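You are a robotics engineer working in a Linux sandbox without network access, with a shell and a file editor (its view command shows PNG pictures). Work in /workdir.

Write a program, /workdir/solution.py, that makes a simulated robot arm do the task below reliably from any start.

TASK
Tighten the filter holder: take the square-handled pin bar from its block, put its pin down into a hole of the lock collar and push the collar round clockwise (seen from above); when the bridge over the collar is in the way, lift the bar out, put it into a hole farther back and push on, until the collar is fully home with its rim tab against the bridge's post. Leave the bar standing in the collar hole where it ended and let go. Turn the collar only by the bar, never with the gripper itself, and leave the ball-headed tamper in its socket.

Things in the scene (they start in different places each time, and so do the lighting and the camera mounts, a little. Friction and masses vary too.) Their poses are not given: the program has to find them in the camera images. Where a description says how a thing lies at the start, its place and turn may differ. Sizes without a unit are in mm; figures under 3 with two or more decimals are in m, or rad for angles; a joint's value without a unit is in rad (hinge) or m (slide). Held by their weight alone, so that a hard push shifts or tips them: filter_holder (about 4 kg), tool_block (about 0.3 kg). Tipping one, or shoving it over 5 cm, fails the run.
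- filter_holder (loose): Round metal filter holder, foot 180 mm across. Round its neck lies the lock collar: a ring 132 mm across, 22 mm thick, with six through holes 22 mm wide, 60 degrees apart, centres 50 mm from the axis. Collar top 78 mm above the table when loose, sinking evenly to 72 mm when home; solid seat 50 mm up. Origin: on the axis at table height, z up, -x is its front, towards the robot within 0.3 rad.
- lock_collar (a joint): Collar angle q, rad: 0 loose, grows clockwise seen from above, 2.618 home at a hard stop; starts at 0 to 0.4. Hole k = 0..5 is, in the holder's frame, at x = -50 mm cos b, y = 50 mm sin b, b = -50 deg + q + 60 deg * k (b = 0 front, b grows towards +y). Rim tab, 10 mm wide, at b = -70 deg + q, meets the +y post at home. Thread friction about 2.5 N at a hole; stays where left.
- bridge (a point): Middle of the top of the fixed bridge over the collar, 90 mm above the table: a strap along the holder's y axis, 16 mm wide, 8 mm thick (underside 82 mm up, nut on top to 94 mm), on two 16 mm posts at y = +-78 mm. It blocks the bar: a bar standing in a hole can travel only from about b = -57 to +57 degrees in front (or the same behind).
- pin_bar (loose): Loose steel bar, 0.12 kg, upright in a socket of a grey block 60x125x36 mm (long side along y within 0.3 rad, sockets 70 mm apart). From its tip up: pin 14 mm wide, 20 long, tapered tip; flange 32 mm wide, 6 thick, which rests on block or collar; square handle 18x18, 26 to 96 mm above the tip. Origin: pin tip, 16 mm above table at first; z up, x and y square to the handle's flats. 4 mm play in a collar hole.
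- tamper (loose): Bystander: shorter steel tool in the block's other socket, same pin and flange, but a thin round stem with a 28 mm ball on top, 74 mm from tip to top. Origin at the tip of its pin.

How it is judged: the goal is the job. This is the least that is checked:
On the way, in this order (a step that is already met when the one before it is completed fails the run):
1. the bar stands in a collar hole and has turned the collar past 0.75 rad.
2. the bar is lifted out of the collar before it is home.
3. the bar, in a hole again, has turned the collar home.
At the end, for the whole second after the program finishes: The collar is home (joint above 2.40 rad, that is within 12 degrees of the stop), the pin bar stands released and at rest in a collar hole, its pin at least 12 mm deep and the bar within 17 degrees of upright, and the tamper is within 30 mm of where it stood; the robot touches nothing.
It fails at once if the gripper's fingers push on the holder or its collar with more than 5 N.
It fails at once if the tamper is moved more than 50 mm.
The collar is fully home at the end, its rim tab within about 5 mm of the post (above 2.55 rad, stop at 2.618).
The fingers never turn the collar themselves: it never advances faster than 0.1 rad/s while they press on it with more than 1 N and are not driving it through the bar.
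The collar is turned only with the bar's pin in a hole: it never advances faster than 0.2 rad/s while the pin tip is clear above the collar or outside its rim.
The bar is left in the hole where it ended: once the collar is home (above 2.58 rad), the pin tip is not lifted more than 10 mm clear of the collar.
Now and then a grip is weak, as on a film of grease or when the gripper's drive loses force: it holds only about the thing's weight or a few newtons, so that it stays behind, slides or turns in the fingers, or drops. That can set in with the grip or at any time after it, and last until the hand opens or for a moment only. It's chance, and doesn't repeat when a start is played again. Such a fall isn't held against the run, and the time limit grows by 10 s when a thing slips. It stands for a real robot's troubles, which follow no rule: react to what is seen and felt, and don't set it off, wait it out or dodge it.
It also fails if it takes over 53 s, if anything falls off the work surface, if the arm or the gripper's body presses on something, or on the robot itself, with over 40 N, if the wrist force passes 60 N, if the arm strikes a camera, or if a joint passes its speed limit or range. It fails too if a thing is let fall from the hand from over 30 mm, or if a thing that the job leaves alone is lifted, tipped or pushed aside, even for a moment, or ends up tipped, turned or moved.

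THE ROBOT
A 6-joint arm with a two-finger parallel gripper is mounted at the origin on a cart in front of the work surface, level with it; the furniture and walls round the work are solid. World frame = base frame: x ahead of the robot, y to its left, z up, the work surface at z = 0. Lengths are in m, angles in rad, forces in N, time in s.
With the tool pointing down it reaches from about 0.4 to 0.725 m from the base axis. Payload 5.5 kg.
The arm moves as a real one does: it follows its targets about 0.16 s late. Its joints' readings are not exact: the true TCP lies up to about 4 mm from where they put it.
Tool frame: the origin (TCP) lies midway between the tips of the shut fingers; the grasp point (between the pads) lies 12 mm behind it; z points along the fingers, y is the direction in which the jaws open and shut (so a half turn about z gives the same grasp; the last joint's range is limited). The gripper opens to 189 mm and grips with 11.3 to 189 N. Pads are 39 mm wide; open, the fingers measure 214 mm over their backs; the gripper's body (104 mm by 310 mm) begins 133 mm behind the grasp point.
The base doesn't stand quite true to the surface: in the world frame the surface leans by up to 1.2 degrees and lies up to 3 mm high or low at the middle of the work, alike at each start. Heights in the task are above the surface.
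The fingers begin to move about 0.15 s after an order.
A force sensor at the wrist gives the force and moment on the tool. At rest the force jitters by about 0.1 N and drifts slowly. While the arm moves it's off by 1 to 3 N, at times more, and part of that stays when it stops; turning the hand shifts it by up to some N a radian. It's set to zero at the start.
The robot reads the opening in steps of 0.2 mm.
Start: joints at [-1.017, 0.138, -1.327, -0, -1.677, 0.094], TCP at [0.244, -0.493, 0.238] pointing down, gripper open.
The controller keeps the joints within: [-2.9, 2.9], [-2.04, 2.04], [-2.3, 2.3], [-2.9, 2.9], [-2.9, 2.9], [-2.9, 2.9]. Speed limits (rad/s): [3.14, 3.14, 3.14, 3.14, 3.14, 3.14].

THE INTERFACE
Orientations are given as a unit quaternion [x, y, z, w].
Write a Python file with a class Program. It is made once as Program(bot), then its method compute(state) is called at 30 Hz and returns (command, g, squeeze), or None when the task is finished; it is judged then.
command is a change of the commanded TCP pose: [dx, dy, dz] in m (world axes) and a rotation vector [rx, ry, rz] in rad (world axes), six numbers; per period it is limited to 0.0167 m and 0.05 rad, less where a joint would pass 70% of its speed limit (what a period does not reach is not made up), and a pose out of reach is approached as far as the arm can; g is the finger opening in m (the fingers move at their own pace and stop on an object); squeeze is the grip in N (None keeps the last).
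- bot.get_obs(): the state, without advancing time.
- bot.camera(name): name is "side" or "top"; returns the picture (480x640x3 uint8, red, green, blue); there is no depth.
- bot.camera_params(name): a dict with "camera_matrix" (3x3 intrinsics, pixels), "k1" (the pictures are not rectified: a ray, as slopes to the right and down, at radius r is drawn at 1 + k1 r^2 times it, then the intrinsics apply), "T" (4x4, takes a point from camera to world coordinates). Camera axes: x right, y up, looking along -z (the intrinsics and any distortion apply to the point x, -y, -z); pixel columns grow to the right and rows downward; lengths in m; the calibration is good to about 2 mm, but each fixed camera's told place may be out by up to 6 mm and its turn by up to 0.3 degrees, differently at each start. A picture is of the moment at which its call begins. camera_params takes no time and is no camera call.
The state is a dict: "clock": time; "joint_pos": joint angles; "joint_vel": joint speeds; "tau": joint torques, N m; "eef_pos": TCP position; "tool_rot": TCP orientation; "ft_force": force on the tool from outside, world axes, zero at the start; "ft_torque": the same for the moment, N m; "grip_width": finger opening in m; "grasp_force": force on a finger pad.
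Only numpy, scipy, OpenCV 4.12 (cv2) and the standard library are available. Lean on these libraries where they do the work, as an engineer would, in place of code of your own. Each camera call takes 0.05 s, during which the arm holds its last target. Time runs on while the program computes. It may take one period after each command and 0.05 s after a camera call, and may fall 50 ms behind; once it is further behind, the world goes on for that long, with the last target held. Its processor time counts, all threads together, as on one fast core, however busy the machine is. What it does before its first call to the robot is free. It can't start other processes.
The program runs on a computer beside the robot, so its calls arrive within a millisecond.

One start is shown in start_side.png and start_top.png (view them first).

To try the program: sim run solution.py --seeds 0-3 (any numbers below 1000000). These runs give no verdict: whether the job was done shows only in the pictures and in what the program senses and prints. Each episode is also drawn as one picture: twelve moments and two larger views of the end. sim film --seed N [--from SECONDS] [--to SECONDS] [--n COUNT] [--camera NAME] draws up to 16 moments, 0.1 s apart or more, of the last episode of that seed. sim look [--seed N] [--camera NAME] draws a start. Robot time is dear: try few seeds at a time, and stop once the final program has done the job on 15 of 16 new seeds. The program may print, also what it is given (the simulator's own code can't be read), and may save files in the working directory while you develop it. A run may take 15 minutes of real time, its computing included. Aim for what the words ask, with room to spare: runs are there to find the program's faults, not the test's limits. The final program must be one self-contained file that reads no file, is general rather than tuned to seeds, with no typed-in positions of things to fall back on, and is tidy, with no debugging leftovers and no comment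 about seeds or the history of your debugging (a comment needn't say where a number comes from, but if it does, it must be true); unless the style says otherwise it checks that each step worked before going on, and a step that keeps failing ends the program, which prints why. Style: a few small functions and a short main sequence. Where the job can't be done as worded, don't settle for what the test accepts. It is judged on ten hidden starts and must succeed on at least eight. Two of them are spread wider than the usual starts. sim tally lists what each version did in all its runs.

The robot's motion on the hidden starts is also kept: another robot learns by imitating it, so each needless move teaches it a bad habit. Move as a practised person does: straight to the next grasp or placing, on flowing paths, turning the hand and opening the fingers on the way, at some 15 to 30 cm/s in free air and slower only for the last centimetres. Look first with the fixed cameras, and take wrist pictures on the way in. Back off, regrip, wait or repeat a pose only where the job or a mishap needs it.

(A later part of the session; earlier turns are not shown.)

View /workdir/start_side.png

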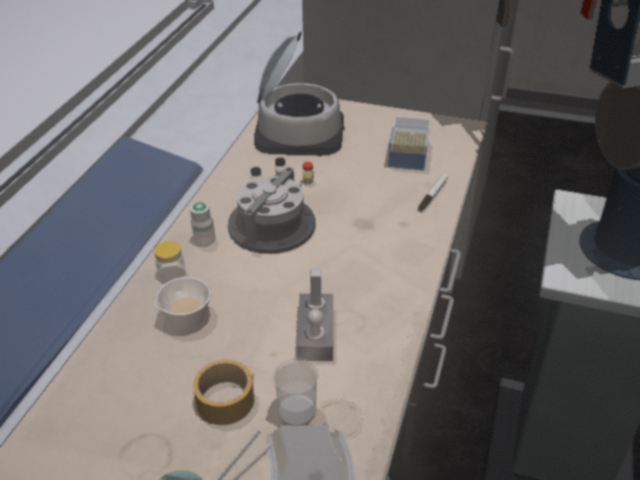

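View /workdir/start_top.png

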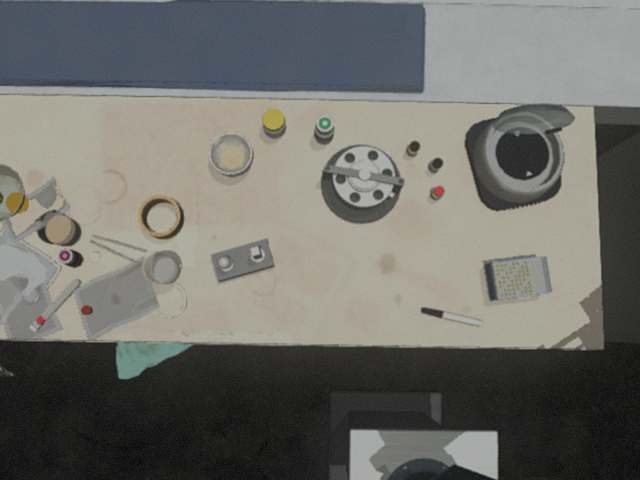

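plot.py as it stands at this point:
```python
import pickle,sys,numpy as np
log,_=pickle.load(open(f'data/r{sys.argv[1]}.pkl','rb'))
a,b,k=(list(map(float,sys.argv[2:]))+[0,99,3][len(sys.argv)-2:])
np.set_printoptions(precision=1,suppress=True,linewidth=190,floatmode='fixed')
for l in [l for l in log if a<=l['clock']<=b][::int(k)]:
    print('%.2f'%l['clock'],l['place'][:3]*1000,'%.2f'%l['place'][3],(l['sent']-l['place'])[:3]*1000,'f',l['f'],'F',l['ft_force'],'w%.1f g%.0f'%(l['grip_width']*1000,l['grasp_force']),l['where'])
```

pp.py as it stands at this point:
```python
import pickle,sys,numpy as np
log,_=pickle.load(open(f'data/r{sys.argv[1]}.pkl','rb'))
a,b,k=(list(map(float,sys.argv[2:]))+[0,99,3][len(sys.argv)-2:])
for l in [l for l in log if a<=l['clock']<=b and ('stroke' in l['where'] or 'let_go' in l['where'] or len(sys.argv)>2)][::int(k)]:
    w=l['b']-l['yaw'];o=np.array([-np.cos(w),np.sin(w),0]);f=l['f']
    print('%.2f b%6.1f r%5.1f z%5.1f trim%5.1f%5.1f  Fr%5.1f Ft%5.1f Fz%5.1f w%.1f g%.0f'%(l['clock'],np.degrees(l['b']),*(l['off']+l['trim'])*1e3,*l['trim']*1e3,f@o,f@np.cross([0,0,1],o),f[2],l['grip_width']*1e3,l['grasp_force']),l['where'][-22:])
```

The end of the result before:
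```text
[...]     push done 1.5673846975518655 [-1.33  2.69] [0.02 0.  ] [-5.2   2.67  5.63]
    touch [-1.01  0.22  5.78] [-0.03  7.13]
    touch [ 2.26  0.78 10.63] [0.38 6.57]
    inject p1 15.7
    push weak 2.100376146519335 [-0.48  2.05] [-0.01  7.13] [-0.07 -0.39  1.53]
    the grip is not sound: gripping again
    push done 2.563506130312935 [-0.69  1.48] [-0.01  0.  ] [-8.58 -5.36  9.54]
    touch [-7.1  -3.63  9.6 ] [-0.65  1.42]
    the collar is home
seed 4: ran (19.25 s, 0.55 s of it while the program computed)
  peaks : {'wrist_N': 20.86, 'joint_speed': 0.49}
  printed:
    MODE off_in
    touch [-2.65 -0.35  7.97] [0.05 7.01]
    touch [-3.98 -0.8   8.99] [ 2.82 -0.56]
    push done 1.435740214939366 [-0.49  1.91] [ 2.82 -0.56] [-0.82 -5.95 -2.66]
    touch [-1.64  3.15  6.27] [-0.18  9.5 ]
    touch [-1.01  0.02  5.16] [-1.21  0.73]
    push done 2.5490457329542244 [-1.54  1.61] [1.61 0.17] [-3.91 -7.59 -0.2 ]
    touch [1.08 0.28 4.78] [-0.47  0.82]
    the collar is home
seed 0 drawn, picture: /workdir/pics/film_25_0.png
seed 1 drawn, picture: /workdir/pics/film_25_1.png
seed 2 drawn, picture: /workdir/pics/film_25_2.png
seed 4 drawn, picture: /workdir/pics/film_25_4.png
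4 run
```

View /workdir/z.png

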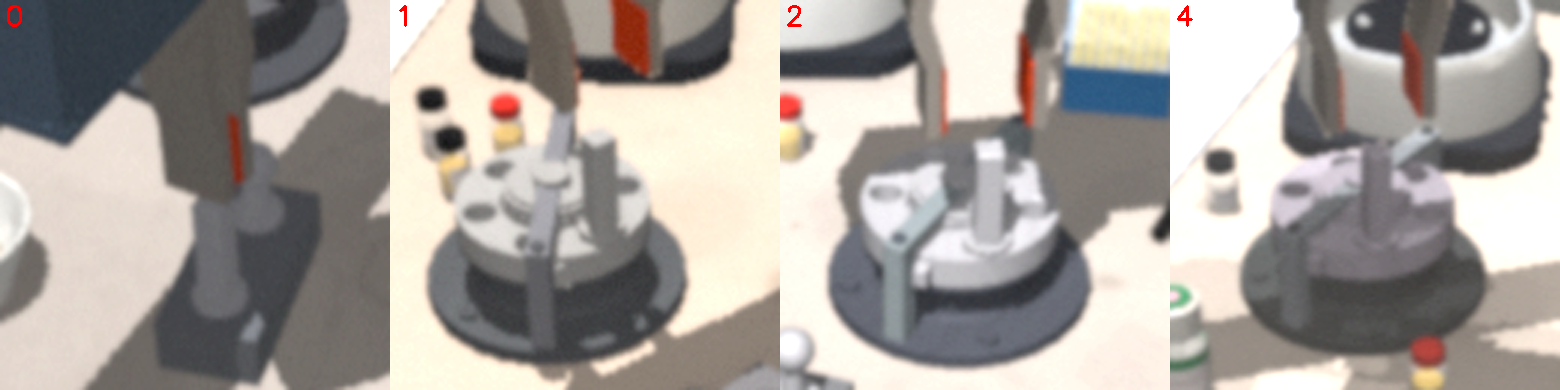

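```bash
cd /workdir; python3 plot.py 2 4.2 6 3 | cut -c1-170; python3 pp.py 2 8 19.5 3
```

```text
4.22 [589.5 339.2 154.1] -0.25 [  3.8   7.0 -17.7] f [ 0.1 -0.0 -0.1] F [1.5 3.2 0.1] w50.0 g0 grip/move
4.37 [594.0 345.3 145.9] -0.24 [ -3.7  -2.4 -28.5] f [ 0.0 -0.5  5.0] F [0.8 1.8 5.2] w50.0 g0 grip/move
4.47 [594.2 345.6 132.0] -0.24 [ -5.8  -4.7 -27.1] f [-0.1 -0.7 -0.1] F [0.6 2.1 0.1] w50.0 g0 grip/move
4.57 [591.4 343.7 116.4] -0.24 [ -3.2  -2.9 -23.9] f [-0.7 -1.1 -1.0] F [ 0.1  0.6 -0.8] w50.0 g0 grip/move
4.67 [589.9 342.7 103.4] -0.24 [ -1.7  -1.9 -23.1] f [-0.6 -1.1  0.5] F [0.2 0.5 0.6] w50.0 g0 grip/wait
4.77 [589.1 342.1  91.3] -0.24 [ -0.9  -1.4 -20.2] f [-0.6 -1.1 -0.8] F [ 0.2  0.7 -0.6] w50.0 g0 grip/wait
4.87 [589.0 342.0  81.5] -0.24 [ -0.7  -1.3 -13.3] f [-0.5 -1.1 -1.4] F [ 0.1  0.4 -1.2] w50.0 g0 grip/wait
4.97 [588.9 342.0  75.1] -0.24 [-0.6 -1.2 -7.0] f [-0.5 -1.0 -1.1] F [-0.1  0.3 -0.9] w50.0 g0 grip/wait
5.07 [588.5 341.7  71.6] -0.24 [-0.3 -0.9 -3.6] f [-0.5 -1.1 -0.9] F [-0.3  0.3 -0.7] w50.0 g0 grip/wait
5.17 [588.3 341.6  70.1] -0.24 [-0.1 -0.8 -2.1] f [-0.5 -1.1 -0.5] F [ 0.0  0.4 -0.3] w48.8 g0 grip/wait
5.27 [588.1 341.5  69.4] -0.24 [ 0.1 -0.7 -1.4] f [-0.5 -1.1 -0.2] F [ 0.2  0.5 -0.0] w26.9 g0 grip/wait
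5.37 [588.1 341.4  69.1] -0.24 [ 0.1 -0.7 -1.0] f [-1.2 -1.0  4.9] F [-0.9  0.6  5.1] w17.9 g32 lift_out/move
5.47 [588.1 341.4  69.1] -0.24 [ 0.1 -0.6  0.9] f [-1.6  0.4  6.5] F [-1.2  1.6  6.7] w17.9 g16 lift_out/move
5.57 [588.2 341.3  69.1] -0.24 [ 0.1 -0.6  9.0] f [-1.1  0.5  6.0] F [-0.5  1.5  6.2] w17.9 g16 lift_out/move
5.67 [587.1 340.5  69.3] -0.24 [ 1.1  0.3 23.2] f [ 0.3 -0.5 -3.4] F [ 1.5  1.1 -3.2] w17.9 g16 lift_out/move
5.77 [584.7 338.6  75.7] -0.24 [ 3.5  2.1 33.0] f [-0.7 -1.2 -4.3] F [-0.5 -0.6 -4.1] w17.9 g16 lift_out/move
5.87 [585.8 339.2  91.1] -0.24 [ 2.4  1.6 33.9] f [-0.3 -0.9 -2.3] F [-0.2 -0.6 -2.1] w17.9 g16 lift_out/move
5.97 [587.2 340.0 109.2] -0.24 [ 1.1  0.7 32.1] f [-0.3 -0.9 -0.8] F [-0.4  0.9 -0.7] w17.9 g16 lift_out/move
8.00 b -34.5 r -0.4 z 31.5 trim  0.0  0.0  Fr -0.0 Ft -0.1 Fz -0.9 w17.9 g16 e/seat/touch_down/move
8.10 b -34.5 r -0.2 z 26.8 trim  0.0  0.0  Fr -0.1 Ft -0.1 Fz -0.1 w17.9 g16 e/seat/touch_down/move
8.20 b -34.6 r -0.2 z 22.7 trim  0.0  0.0  Fr -0.1 Ft -0.1 Fz -0.6 w17.9 g16 e/seat/touch_down/move
8.30 b -34.6 r -0.1 z 18.9 trim  0.0  0.0  Fr -0.1 Ft -0.1 Fz -0.7 w17.9 g16 e/seat/touch_down/move
8.40 b -34.6 r -0.0 z 15.2 trim  0.0  0.0  Fr -0.1 Ft -0.1 Fz -0.8 w17.9 g16 e/seat/touch_down/move
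8.50 b -34.6 r -0.0 z 11.6 trim  0.0  0.0  Fr -0.1 Ft -0.1 Fz -1.1 w17.9 g16 e/seat/touch_down/move
8.60 b -34.6 r  0.0 z  8.5 trim  0.0  0.0  Fr -0.1 Ft -0.1 Fz -1.3 w17.9 g16 e/seat/touch_down/move
8.70 b -34.6 r  0.0 z  6.3 trim  0.0  0.0  Fr -0.1 Ft -0.1 Fz -0.9 w17.9 g16 e/seat/touch_down/move
8.80 b -34.6 r  0.0 z  4.5 trim  0.0  0.0  Fr  0.0 Ft -0.1 Fz  0.1 w17.9 g16 e/seat/touch_down/move
8.90 b -34.6 r -0.1 z  3.6 trim  0.0  0.0  Fr  2.2 Ft -0.1 Fz 12.3 w17.9 g16 stroke/seat/move
9.00 b -34.6 r -0.1 z  3.6 trim  0.0  0.0  Fr  1.6 Ft -0.1 Fz 11.9 w17.9 g16 stroke/seat/move
9.10 b -34.6 r  0.3 z  3.6 trim  0.0  4.0  Fr -2.1 Ft  0.0 Fz  9.6 w17.9 g16 stroke/drive/push
9.20 b -34.6 r  0.6 z  3.6 trim  0.0  4.0  Fr -2.0 Ft -0.4 Fz  9.9 w17.9 g16 stroke/drive/push
9.30 b -33.9 r  0.7 z  3.2 trim  0.0  4.0  Fr  0.3 Ft  2.2 Fz 14.8 w17.9 g16 stroke/drive/push
9.40 b -31.2 r -0.1 z  3.9 trim  0.0  4.0  Fr  0.3 Ft  1.4 Fz  8.6 w17.9 g16 stroke/drive/push
9.50 b -26.4 r -1.0 z  4.7 trim  0.0  4.0  Fr -2.4 Ft  3.7 Fz -1.0 w17.7 g70 stroke/drive/push
9.60 b -20.5 r -1.0 z  5.2 trim  0.0  4.0  Fr -2.8 Ft  3.9 Fz -1.9 w17.7 g70 stroke/drive/push
9.70 b -14.3 r -1.0 z  5.7 trim  0.0  4.0  Fr -3.0 Ft  3.9 Fz -1.2 w17.7 g70 stroke/drive/push
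9.80 b  -8.1 r -1.0 z  5.9 trim  0.0  4.0  Fr -3.2 Ft  3.9 Fz -1.7 w17.7 g70 stroke/drive/push
9.90 b  -1.9 r -1.0 z  5.9 trim  0.0  4.0  Fr -3.5 Ft  3.8 Fz -0.9 w17.7 g70 stroke/drive/push
10.00 b   4.4 r -1.1 z  5.9 trim  0.0  4.0  Fr -2.8 Ft  3.8 Fz  0.4 w17.7 g70 stroke/drive/push
10.10 b  10.6 r -1.3 z  5.9 trim  0.0  4.0  Fr -2.2 Ft  3.7 Fz -0.4 w17.7 g70 stroke/drive/push
10.20 b  16.9 r -1.4 z  5.8 trim  0.0  4.0  Fr  0.2 Ft -0.3 Fz -0.3 w18.5 g0 stroke/drive/push
10.30 b  22.2 r -1.3 z  5.5 trim  0.0  4.0  Fr -0.6 Ft -2.1 Fz -0.9 w20.7 g1 e/regrip/ease_off/move
10.40 b  21.4 r -1.5 z  5.6 trim  0.0  4.0  Fr -0.1 Ft -0.1 Fz  0.5 w20.9 g0 roke/drive/regrip/wait
10.50 b  18.9 r -0.9 z  4.9 trim  0.0  4.0  Fr -0.0 Ft  0.2 Fz  0.1 w21.1 g0 roke/drive/regrip/wait
10.60 b  17.1 r -0.3 z  4.8 trim  0.0  0.0  Fr -0.2 Ft  0.5 Fz  0.5 w19.9 g0 drive/regrip/grip/wait
10.70 b  16.4 r  0.0 z  5.3 trim  0.0  0.0  Fr  0.1 Ft -0.0 Fz  0.1 w19.4 g0 drive/regrip/grip/wait
10.80 b  16.2 r  0.0 z  5.7 trim  0.0  0.0  Fr  0.0 Ft -0.0 Fz  0.6 w40.6 g0 drive/regrip/grip/move
10.90 b  16.2 r -0.0 z  5.9 trim  0.0  0.0  Fr  0.0 Ft -0.0 Fz  0.6 w48.8 g0 drive/regrip/grip/wait
11.00 b  16.1 r -0.1 z  5.2 trim  0.0  0.0  Fr  0.0 Ft -0.0 Fz  0.6 w48.8 g0 drive/regrip/grip/wait
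11.10 b  16.2 r -0.2 z  3.4 trim  0.0  0.0  Fr  0.0 Ft  0.0 Fz  0.1 w26.9 g0 drive/regrip/grip/wait
11.20 b  16.3 r -0.3 z  2.2 trim  0.0  0.0  Fr  1.4 Ft  0.2 Fz  8.5 w17.9 g32 stroke/drive/push
11.30 b  16.5 r -0.4 z  2.0 trim  0.0  0.0  Fr  2.9 Ft  1.1 Fz 11.1 w17.9 g32 stroke/drive/push
11.40 b  16.5 r -0.4 z  1.8 trim  0.0  0.0  Fr  3.1 Ft  0.7 Fz 14.8 w17.9 g32 stroke/drive/push
11.50 b  17.3 r  0.3 z  0.3 trim  0.0  0.0  Fr  3.7 Ft  2.4 Fz 34.1 w17.9 g32 stroke/drive/push
11.60 b  22.4 r -0.8 z  0.6 trim  0.0  0.0  Fr 10.5 Ft  4.5 Fz 30.1 w17.9 g32 stroke/drive/push
11.70 b  28.1 r -1.2 z  0.8 trim  0.0  0.0  Fr 12.6 Ft  5.3 Fz 24.1 w17.9 g32 stroke/drive/push
11.80 b  34.1 r -1.3 z  1.0 trim  0.0  0.0  Fr 10.1 Ft  5.7 Fz 18.6 w17.9 g32 stroke/drive/push
11.90 b  39.5 r -1.3 z  1.1 trim  0.0  0.0  Fr  8.5 Ft  4.7 Fz 14.0 w17.9 g32 stroke/drive/push
12.00 b  42.7 r -1.3 z  1.3 trim  0.0  0.0  Fr  6.3 Ft  3.8 Fz  9.8 w17.9 g32 stroke/drive/push
12.10 b  43.9 r -1.3 z  1.5 trim  0.0  0.0  Fr  5.2 Ft  3.2 Fz  6.6 w17.9 g32 stroke/drive/push
12.20 b  44.2 r -1.3 z  2.8 trim  0.0  0.0  Fr  4.1 Ft  2.4 Fz  5.6 w17.9 g16 lift_out/move
12.30 b  44.2 r -1.3 z  3.0 trim  0.0  0.0  Fr  3.9 Ft  2.7 Fz  3.3 w17.9 g16 lift_out/move
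12.40 b  43.4 r -1.2 z  4.2 trim  0.0  0.0  Fr  2.1 Ft -1.3 Fz -1.1 w17.9 g16 lift_out/move
12.50 b  40.3 r -0.5 z 11.1 trim  0.0  0.0  Fr  0.2 Ft  0.3 Fz -3.9 w17.9 g16 lift_out/move
12.60 b  41.5 r -0.8 z 26.0 trim  0.0  0.0  Fr  0.0 Ft -0.1 Fz -1.9 w17.9 g16 lift_out/wait
12.70 b  42.8 r -1.1 z 42.2 trim  0.0  0.0  Fr  0.1 Ft -0.2 Fz  0.9 w17.9 g16 move
12.80 b  43.6 r -1.0 z 54.5 trim  0.0  0.0  Fr  0.1 Ft -0.2 Fz  1.4 w17.9 g16 move
12.90 b  43.4 r -0.9 z 59.9 trim  0.0  0.0  Fr  0.0 Ft -0.3 Fz  0.2 w17.9 g16 move
13.00 b  42.7 r -1.1 z 62.5 trim  0.0  0.0  Fr  0.5 Ft  0.0 Fz -1.9 w17.9 g16 move
13.10 b  40.7 r -3.6 z 65.3 trim  0.0  0.0  Fr  0.1 Ft -0.4 Fz  0.5 w18.0 g10 move
13.20 b  33.3 r -5.9 z 64.7 trim  0.0  0.0  Fr  0.1 Ft -0.1 Fz -1.0 w17.9 g16 move
13.30 b  24.2 r -7.3 z 63.6 trim  0.0  0.0  Fr  0.1 Ft  0.1 Fz -0.7 w17.9 g16 move
13.40 b  15.7 r -8.2 z 62.3 trim  0.0  0.0  Fr  0.1 Ft -0.0 Fz -0.9 w17.9 g16 move
13.50 b   7.0 r -8.0 z 61.1 trim  0.0  0.0  Fr  0.1 Ft -0.0 Fz -0.9 w17.9 g16 stroke/move
13.60 b  -1.5 r -6.9 z 59.8 trim  0.0  0.0  Fr  0.1 Ft  0.0 Fz -0.9 w17.9 g16 stroke/move
13.70 b  -8.7 r -5.0 z 57.8 trim  0.0  0.0  Fr  0.1 Ft  0.1 Fz  0.3 w17.9 g16 e/seat/touch_down/move
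13.80 b -13.0 r -3.6 z 53.1 trim  0.0  0.0  Fr  0.1 Ft  0.2 Fz  0.7 w17.9 g16 e/seat/touch_down/move
13.90 b -14.7 r -2.9 z 45.6 trim  0.0  0.0  Fr -0.1 Ft -0.1 Fz  0.2 w17.9 g16 e/seat/touch_down/move
14.00 b -15.8 r -2.3 z 37.9 trim  0.0  0.0  Fr -0.1 Ft -0.1 Fz -1.1 w17.9 g16 e/seat/touch_down/move
14.10 b -16.7 r -1.6 z 32.1 trim  0.0  0.0  Fr -0.0 Ft -0.1 Fz -0.7 w17.9 g16 e/seat/touch_down/move
14.20 b -17.4 r -1.2 z 27.6 trim  0.0  0.0  Fr -0.1 Ft -0.1 Fz -0.1 w17.9 g16 e/seat/touch_down/move
14.30 b -17.8 r -0.8 z 22.9 trim  0.0  0.0  Fr -0.1 Ft -0.1 Fz -0.4 w17.9 g16 e/seat/touch_down/move
14.40 b -18.1 r -0.4 z 18.5 trim  0.0  0.0  Fr -0.1 Ft -0.1 Fz -0.7 w17.9 g16 e/seat/touch_down/move
14.50 b -18.3 r -0.2 z 14.4 trim  0.0  0.0  Fr -0.0 Ft -0.1 Fz -0.6 w17.9 g16 e/seat/touch_down/move
14.60 b -18.3 r -0.1 z 10.8 trim  0.0  0.0  Fr -0.2 Ft -0.1 Fz -0.4 w17.9 g16 e/seat/touch_down/move
14.70 b -18.3 r -0.0 z  7.8 trim  0.0  0.0  Fr -0.1 Ft -0.1 Fz -0.3 w17.9 g16 e/seat/touch_down/move
14.80 b -18.4 r -0.1 z  6.6 trim  0.0  0.0  Fr  2.5 Ft  0.0 Fz 14.8 w17.9 g16 stroke/seat/move
14.90 b -18.4 r -0.0 z  6.6 trim  0.0  0.0  Fr  1.1 Ft -0.2 Fz 14.5 w17.9 g16 stroke/seat/move
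15.00 b -18.5 r  0.4 z  6.6 trim -0.0  7.1  Fr -2.3 Ft -0.6 Fz 10.6 w17.9 g16 stroke/drive/push
15.10 b -18.5 r  0.6 z  6.6 trim -0.0  7.1  Fr -2.1 Ft -0.8 Fz 11.0 w17.9 g16 stroke/drive/push
15.20 b -18.3 r  0.7 z  6.3 trim -0.0  7.1  Fr  0.7 Ft  0.5 Fz 15.4 w17.9 g16 stroke/drive/push
15.30 b -15.9 r -0.1 z  7.0 trim -0.0  7.1  Fr  0.9 Ft  1.4 Fz  7.6 w17.9 g16 stroke/drive/push
15.40 b -11.5 r -0.3 z  7.6 trim -0.0  7.1  Fr  1.8 Ft  4.3 Fz  1.4 w17.7 g70 stroke/drive/push
15.50 b  -5.9 r -0.5 z  8.1 trim -0.0  7.1  Fr  2.7 Ft  4.4 Fz -0.9 w17.7 g70 stroke/drive/push
15.60 b   0.1 r -0.6 z  8.6 trim -0.0  7.1  Fr  3.6 Ft  4.5 Fz -0.7 w17.7 g70 stroke/drive/push
15.70 b   6.3 r -0.7 z  8.9 trim -0.0  7.1  Fr  3.5 Ft  4.4 Fz -0.3 w17.7 g70 stroke/drive/push
15.80 b  12.5 r -0.6 z  9.1 trim -0.0  7.1  Fr  1.0 Ft  4.1 Fz -0.2 w17.7 g70 stroke/drive/push
15.90 b  18.9 r -0.5 z  9.2 trim -0.0  7.1  Fr -0.2 Ft  0.4 Fz  1.5 w19.7 g0 e/regrip/ease_off/move
16.00 b  22.0 r -0.5 z  9.2 trim -0.0  7.1  Fr  1.1 Ft -0.2 Fz  1.6 w20.9 g1 roke/drive/regrip/wait
16.10 b  20.4 r -0.7 z  8.8 trim -0.0  7.1  Fr -0.1 Ft  0.0 Fz  0.7 w20.9 g0 roke/drive/regrip/wait
16.20 b  17.8 r -0.2 z  8.1 trim -0.0  0.0  Fr -0.0 Ft  0.1 Fz  0.2 w21.1 g0 drive/regrip/grip/wait
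16.30 b  16.4 r  0.1 z  8.3 trim -0.0  0.0  Fr -0.1 Ft  1.3 Fz  0.9 w18.2 g16 drive/regrip/grip/wait
16.40 b  15.9 r  0.1 z  8.8 trim -0.0  0.0  Fr  0.1 Ft -0.0 Fz  0.7 w32.3 g0 drive/regrip/grip/wait
16.50 b  16.0 r -0.1 z  9.2 trim -0.0  0.0  Fr -0.0 Ft -0.4 Fz -0.0 w47.8 g0 drive/regrip/grip/wait
16.60 b  16.0 r -0.1 z  8.9 trim -0.0  0.0  Fr -0.0 Ft -0.3 Fz  0.7 w49.6 g0 drive/regrip/grip/wait
16.70 b  16.1 r -0.3 z  6.7 trim -0.0  0.0  Fr -0.0 Ft -0.3 Fz  0.3 w50.0 g0 drive/regrip/grip/wait
16.80 b  16.2 r -0.4 z  4.0 trim -0.0  0.0  Fr -0.0 Ft -0.3 Fz -0.5 w50.0 g0 drive/regrip/grip/wait
16.90 b  16.2 r -0.5 z  2.6 trim -0.0  0.0  Fr -0.0 Ft -0.3 Fz  0.1 w43.5 g0 drive/regrip/grip/wait
17.00 b  16.2 r -0.4 z  2.0 trim -0.0  0.0  Fr -0.3 Ft  1.4 Fz  0.5 w17.9 g27 drive/regrip/grip/wait
17.10 b  16.0 r -0.3 z  1.5 trim -0.0  0.0  Fr  0.6 Ft -0.0 Fz  5.8 w17.7 g70 stroke/drive/push
17.20 b  15.9 r -0.1 z  1.0 trim -0.0  0.0  Fr  1.8 Ft -1.8 Fz 14.0 w17.7 g70 stroke/drive/push
17.30 b  15.7 r  0.2 z -0.2 trim -0.0  0.0  Fr  4.1 Ft -1.8 Fz 29.3 w17.7 g70 stroke/drive/push
17.40 b  19.0 r -0.7 z -0.0 trim -0.0  0.0  Fr  7.2 Ft  3.1 Fz 27.2 w17.7 g70 stroke/drive/push
17.50 b  23.4 r -1.0 z  0.4 trim -0.0  0.0  Fr  6.3 Ft  4.9 Fz 17.9 w17.7 g70 stroke/drive/push
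17.60 b  28.9 r -1.2 z  0.6 trim -0.0  0.0  Fr  6.6 Ft  4.5 Fz 13.6 w17.7 g70 stroke/drive/push
17.70 b  33.7 r -1.2 z  0.9 trim -0.0  0.0  Fr  5.8 Ft  4.0 Fz  7.9 w17.7 g70 stroke/drive/push
17.80 b  37.0 r -1.3 z  2.0 trim -0.0  0.0  Fr  4.9 Ft  3.5 Fz  4.8 w17.7 g70 stroke/drive/push
17.90 b  39.3 r -1.2 z  2.0 trim -0.0  0.0  Fr  3.2 Ft  3.2 Fz  4.7 w17.7 g70 stroke/drive/push
18.00 b  41.1 r -1.0 z  1.9 trim -0.0  0.0  Fr -0.7 Ft  2.4 Fz  6.0 w17.7 g70 stroke/drive/push
18.10 b  42.9 r -0.8 z  1.7 trim -0.0  0.0  Fr -1.7 Ft  2.4 Fz  6.9 w17.7 g70 stroke/drive/push
18.20 b  44.7 r -0.7 z  1.6 trim -0.0  0.0  Fr -1.3 Ft  5.1 Fz  7.9 w17.7 g70 stroke/drive/push
18.30 b  46.1 r -0.7 z  1.5 trim -0.0  0.0  Fr -0.2 Ft  8.8 Fz 10.6 w17.7 g70 let_go/ease_off/move
18.40 b  46.1 r -0.7 z  1.5 trim -0.7  1.4  Fr -1.6 Ft  5.2 Fz  9.1 w17.7 g70 let_go/wait
18.50 b  45.9 r -0.7 z  1.0 trim -0.7  1.4  Fr  0.0 Ft  0.7 Fz  2.6 w18.9 g1 let_go/wait
18.60 b  45.7 r -0.7 z  0.1 trim -0.7  1.4  Fr  0.1 Ft -0.4 Fz -0.8 w40.3 g0 let_go/move
18.70 b  45.9 r -0.8 z  0.8 trim -0.7  1.4  Fr  0.1 Ft -0.4 Fz -0.0 w48.8 g0 let_go/move
18.80 b  44.0 r -0.4 z  2.8 trim -0.7  1.4  Fr  0.1 Ft  0.0 Fz -3.6 w49.8 g0 let_go/move
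18.90 b  42.6 r -0.2 z 13.6 trim -0.7  1.4  Fr  0.1 Ft -0.2 Fz -2.1 w50.0 g0 let_go/move
19.00 b  44.3 r -0.5 z 30.0 trim -0.7  1.4  Fr  0.1 Ft -0.5 Fz -1.0 w50.0 g0 let_go/wait
19.10 b  45.2 r -0.7 z 46.3 trim -0.7  1.4  Fr  0.1 Ft -0.4 Fz  0.4 w50.0 g0 let_go/wait
19.20 b  45.6 r -0.7 z 60.1 trim -0.7  1.4  Fr  0.2 Ft -0.3 Fz  2.1 w50.0 g0 let_go/wait
19.30 b  46.0 r -0.8 z 67.8 trim -0.7  1.4  Fr  0.1 Ft -0.3 Fz  1.7 w50.0 g0 let_go/wait
19.40 b  46.0 r -0.8 z 70.4 trim -0.7  1.4  Fr  0.1 Ft -0.3 Fz  0.5 w50.0 g0 let_go/wait
```

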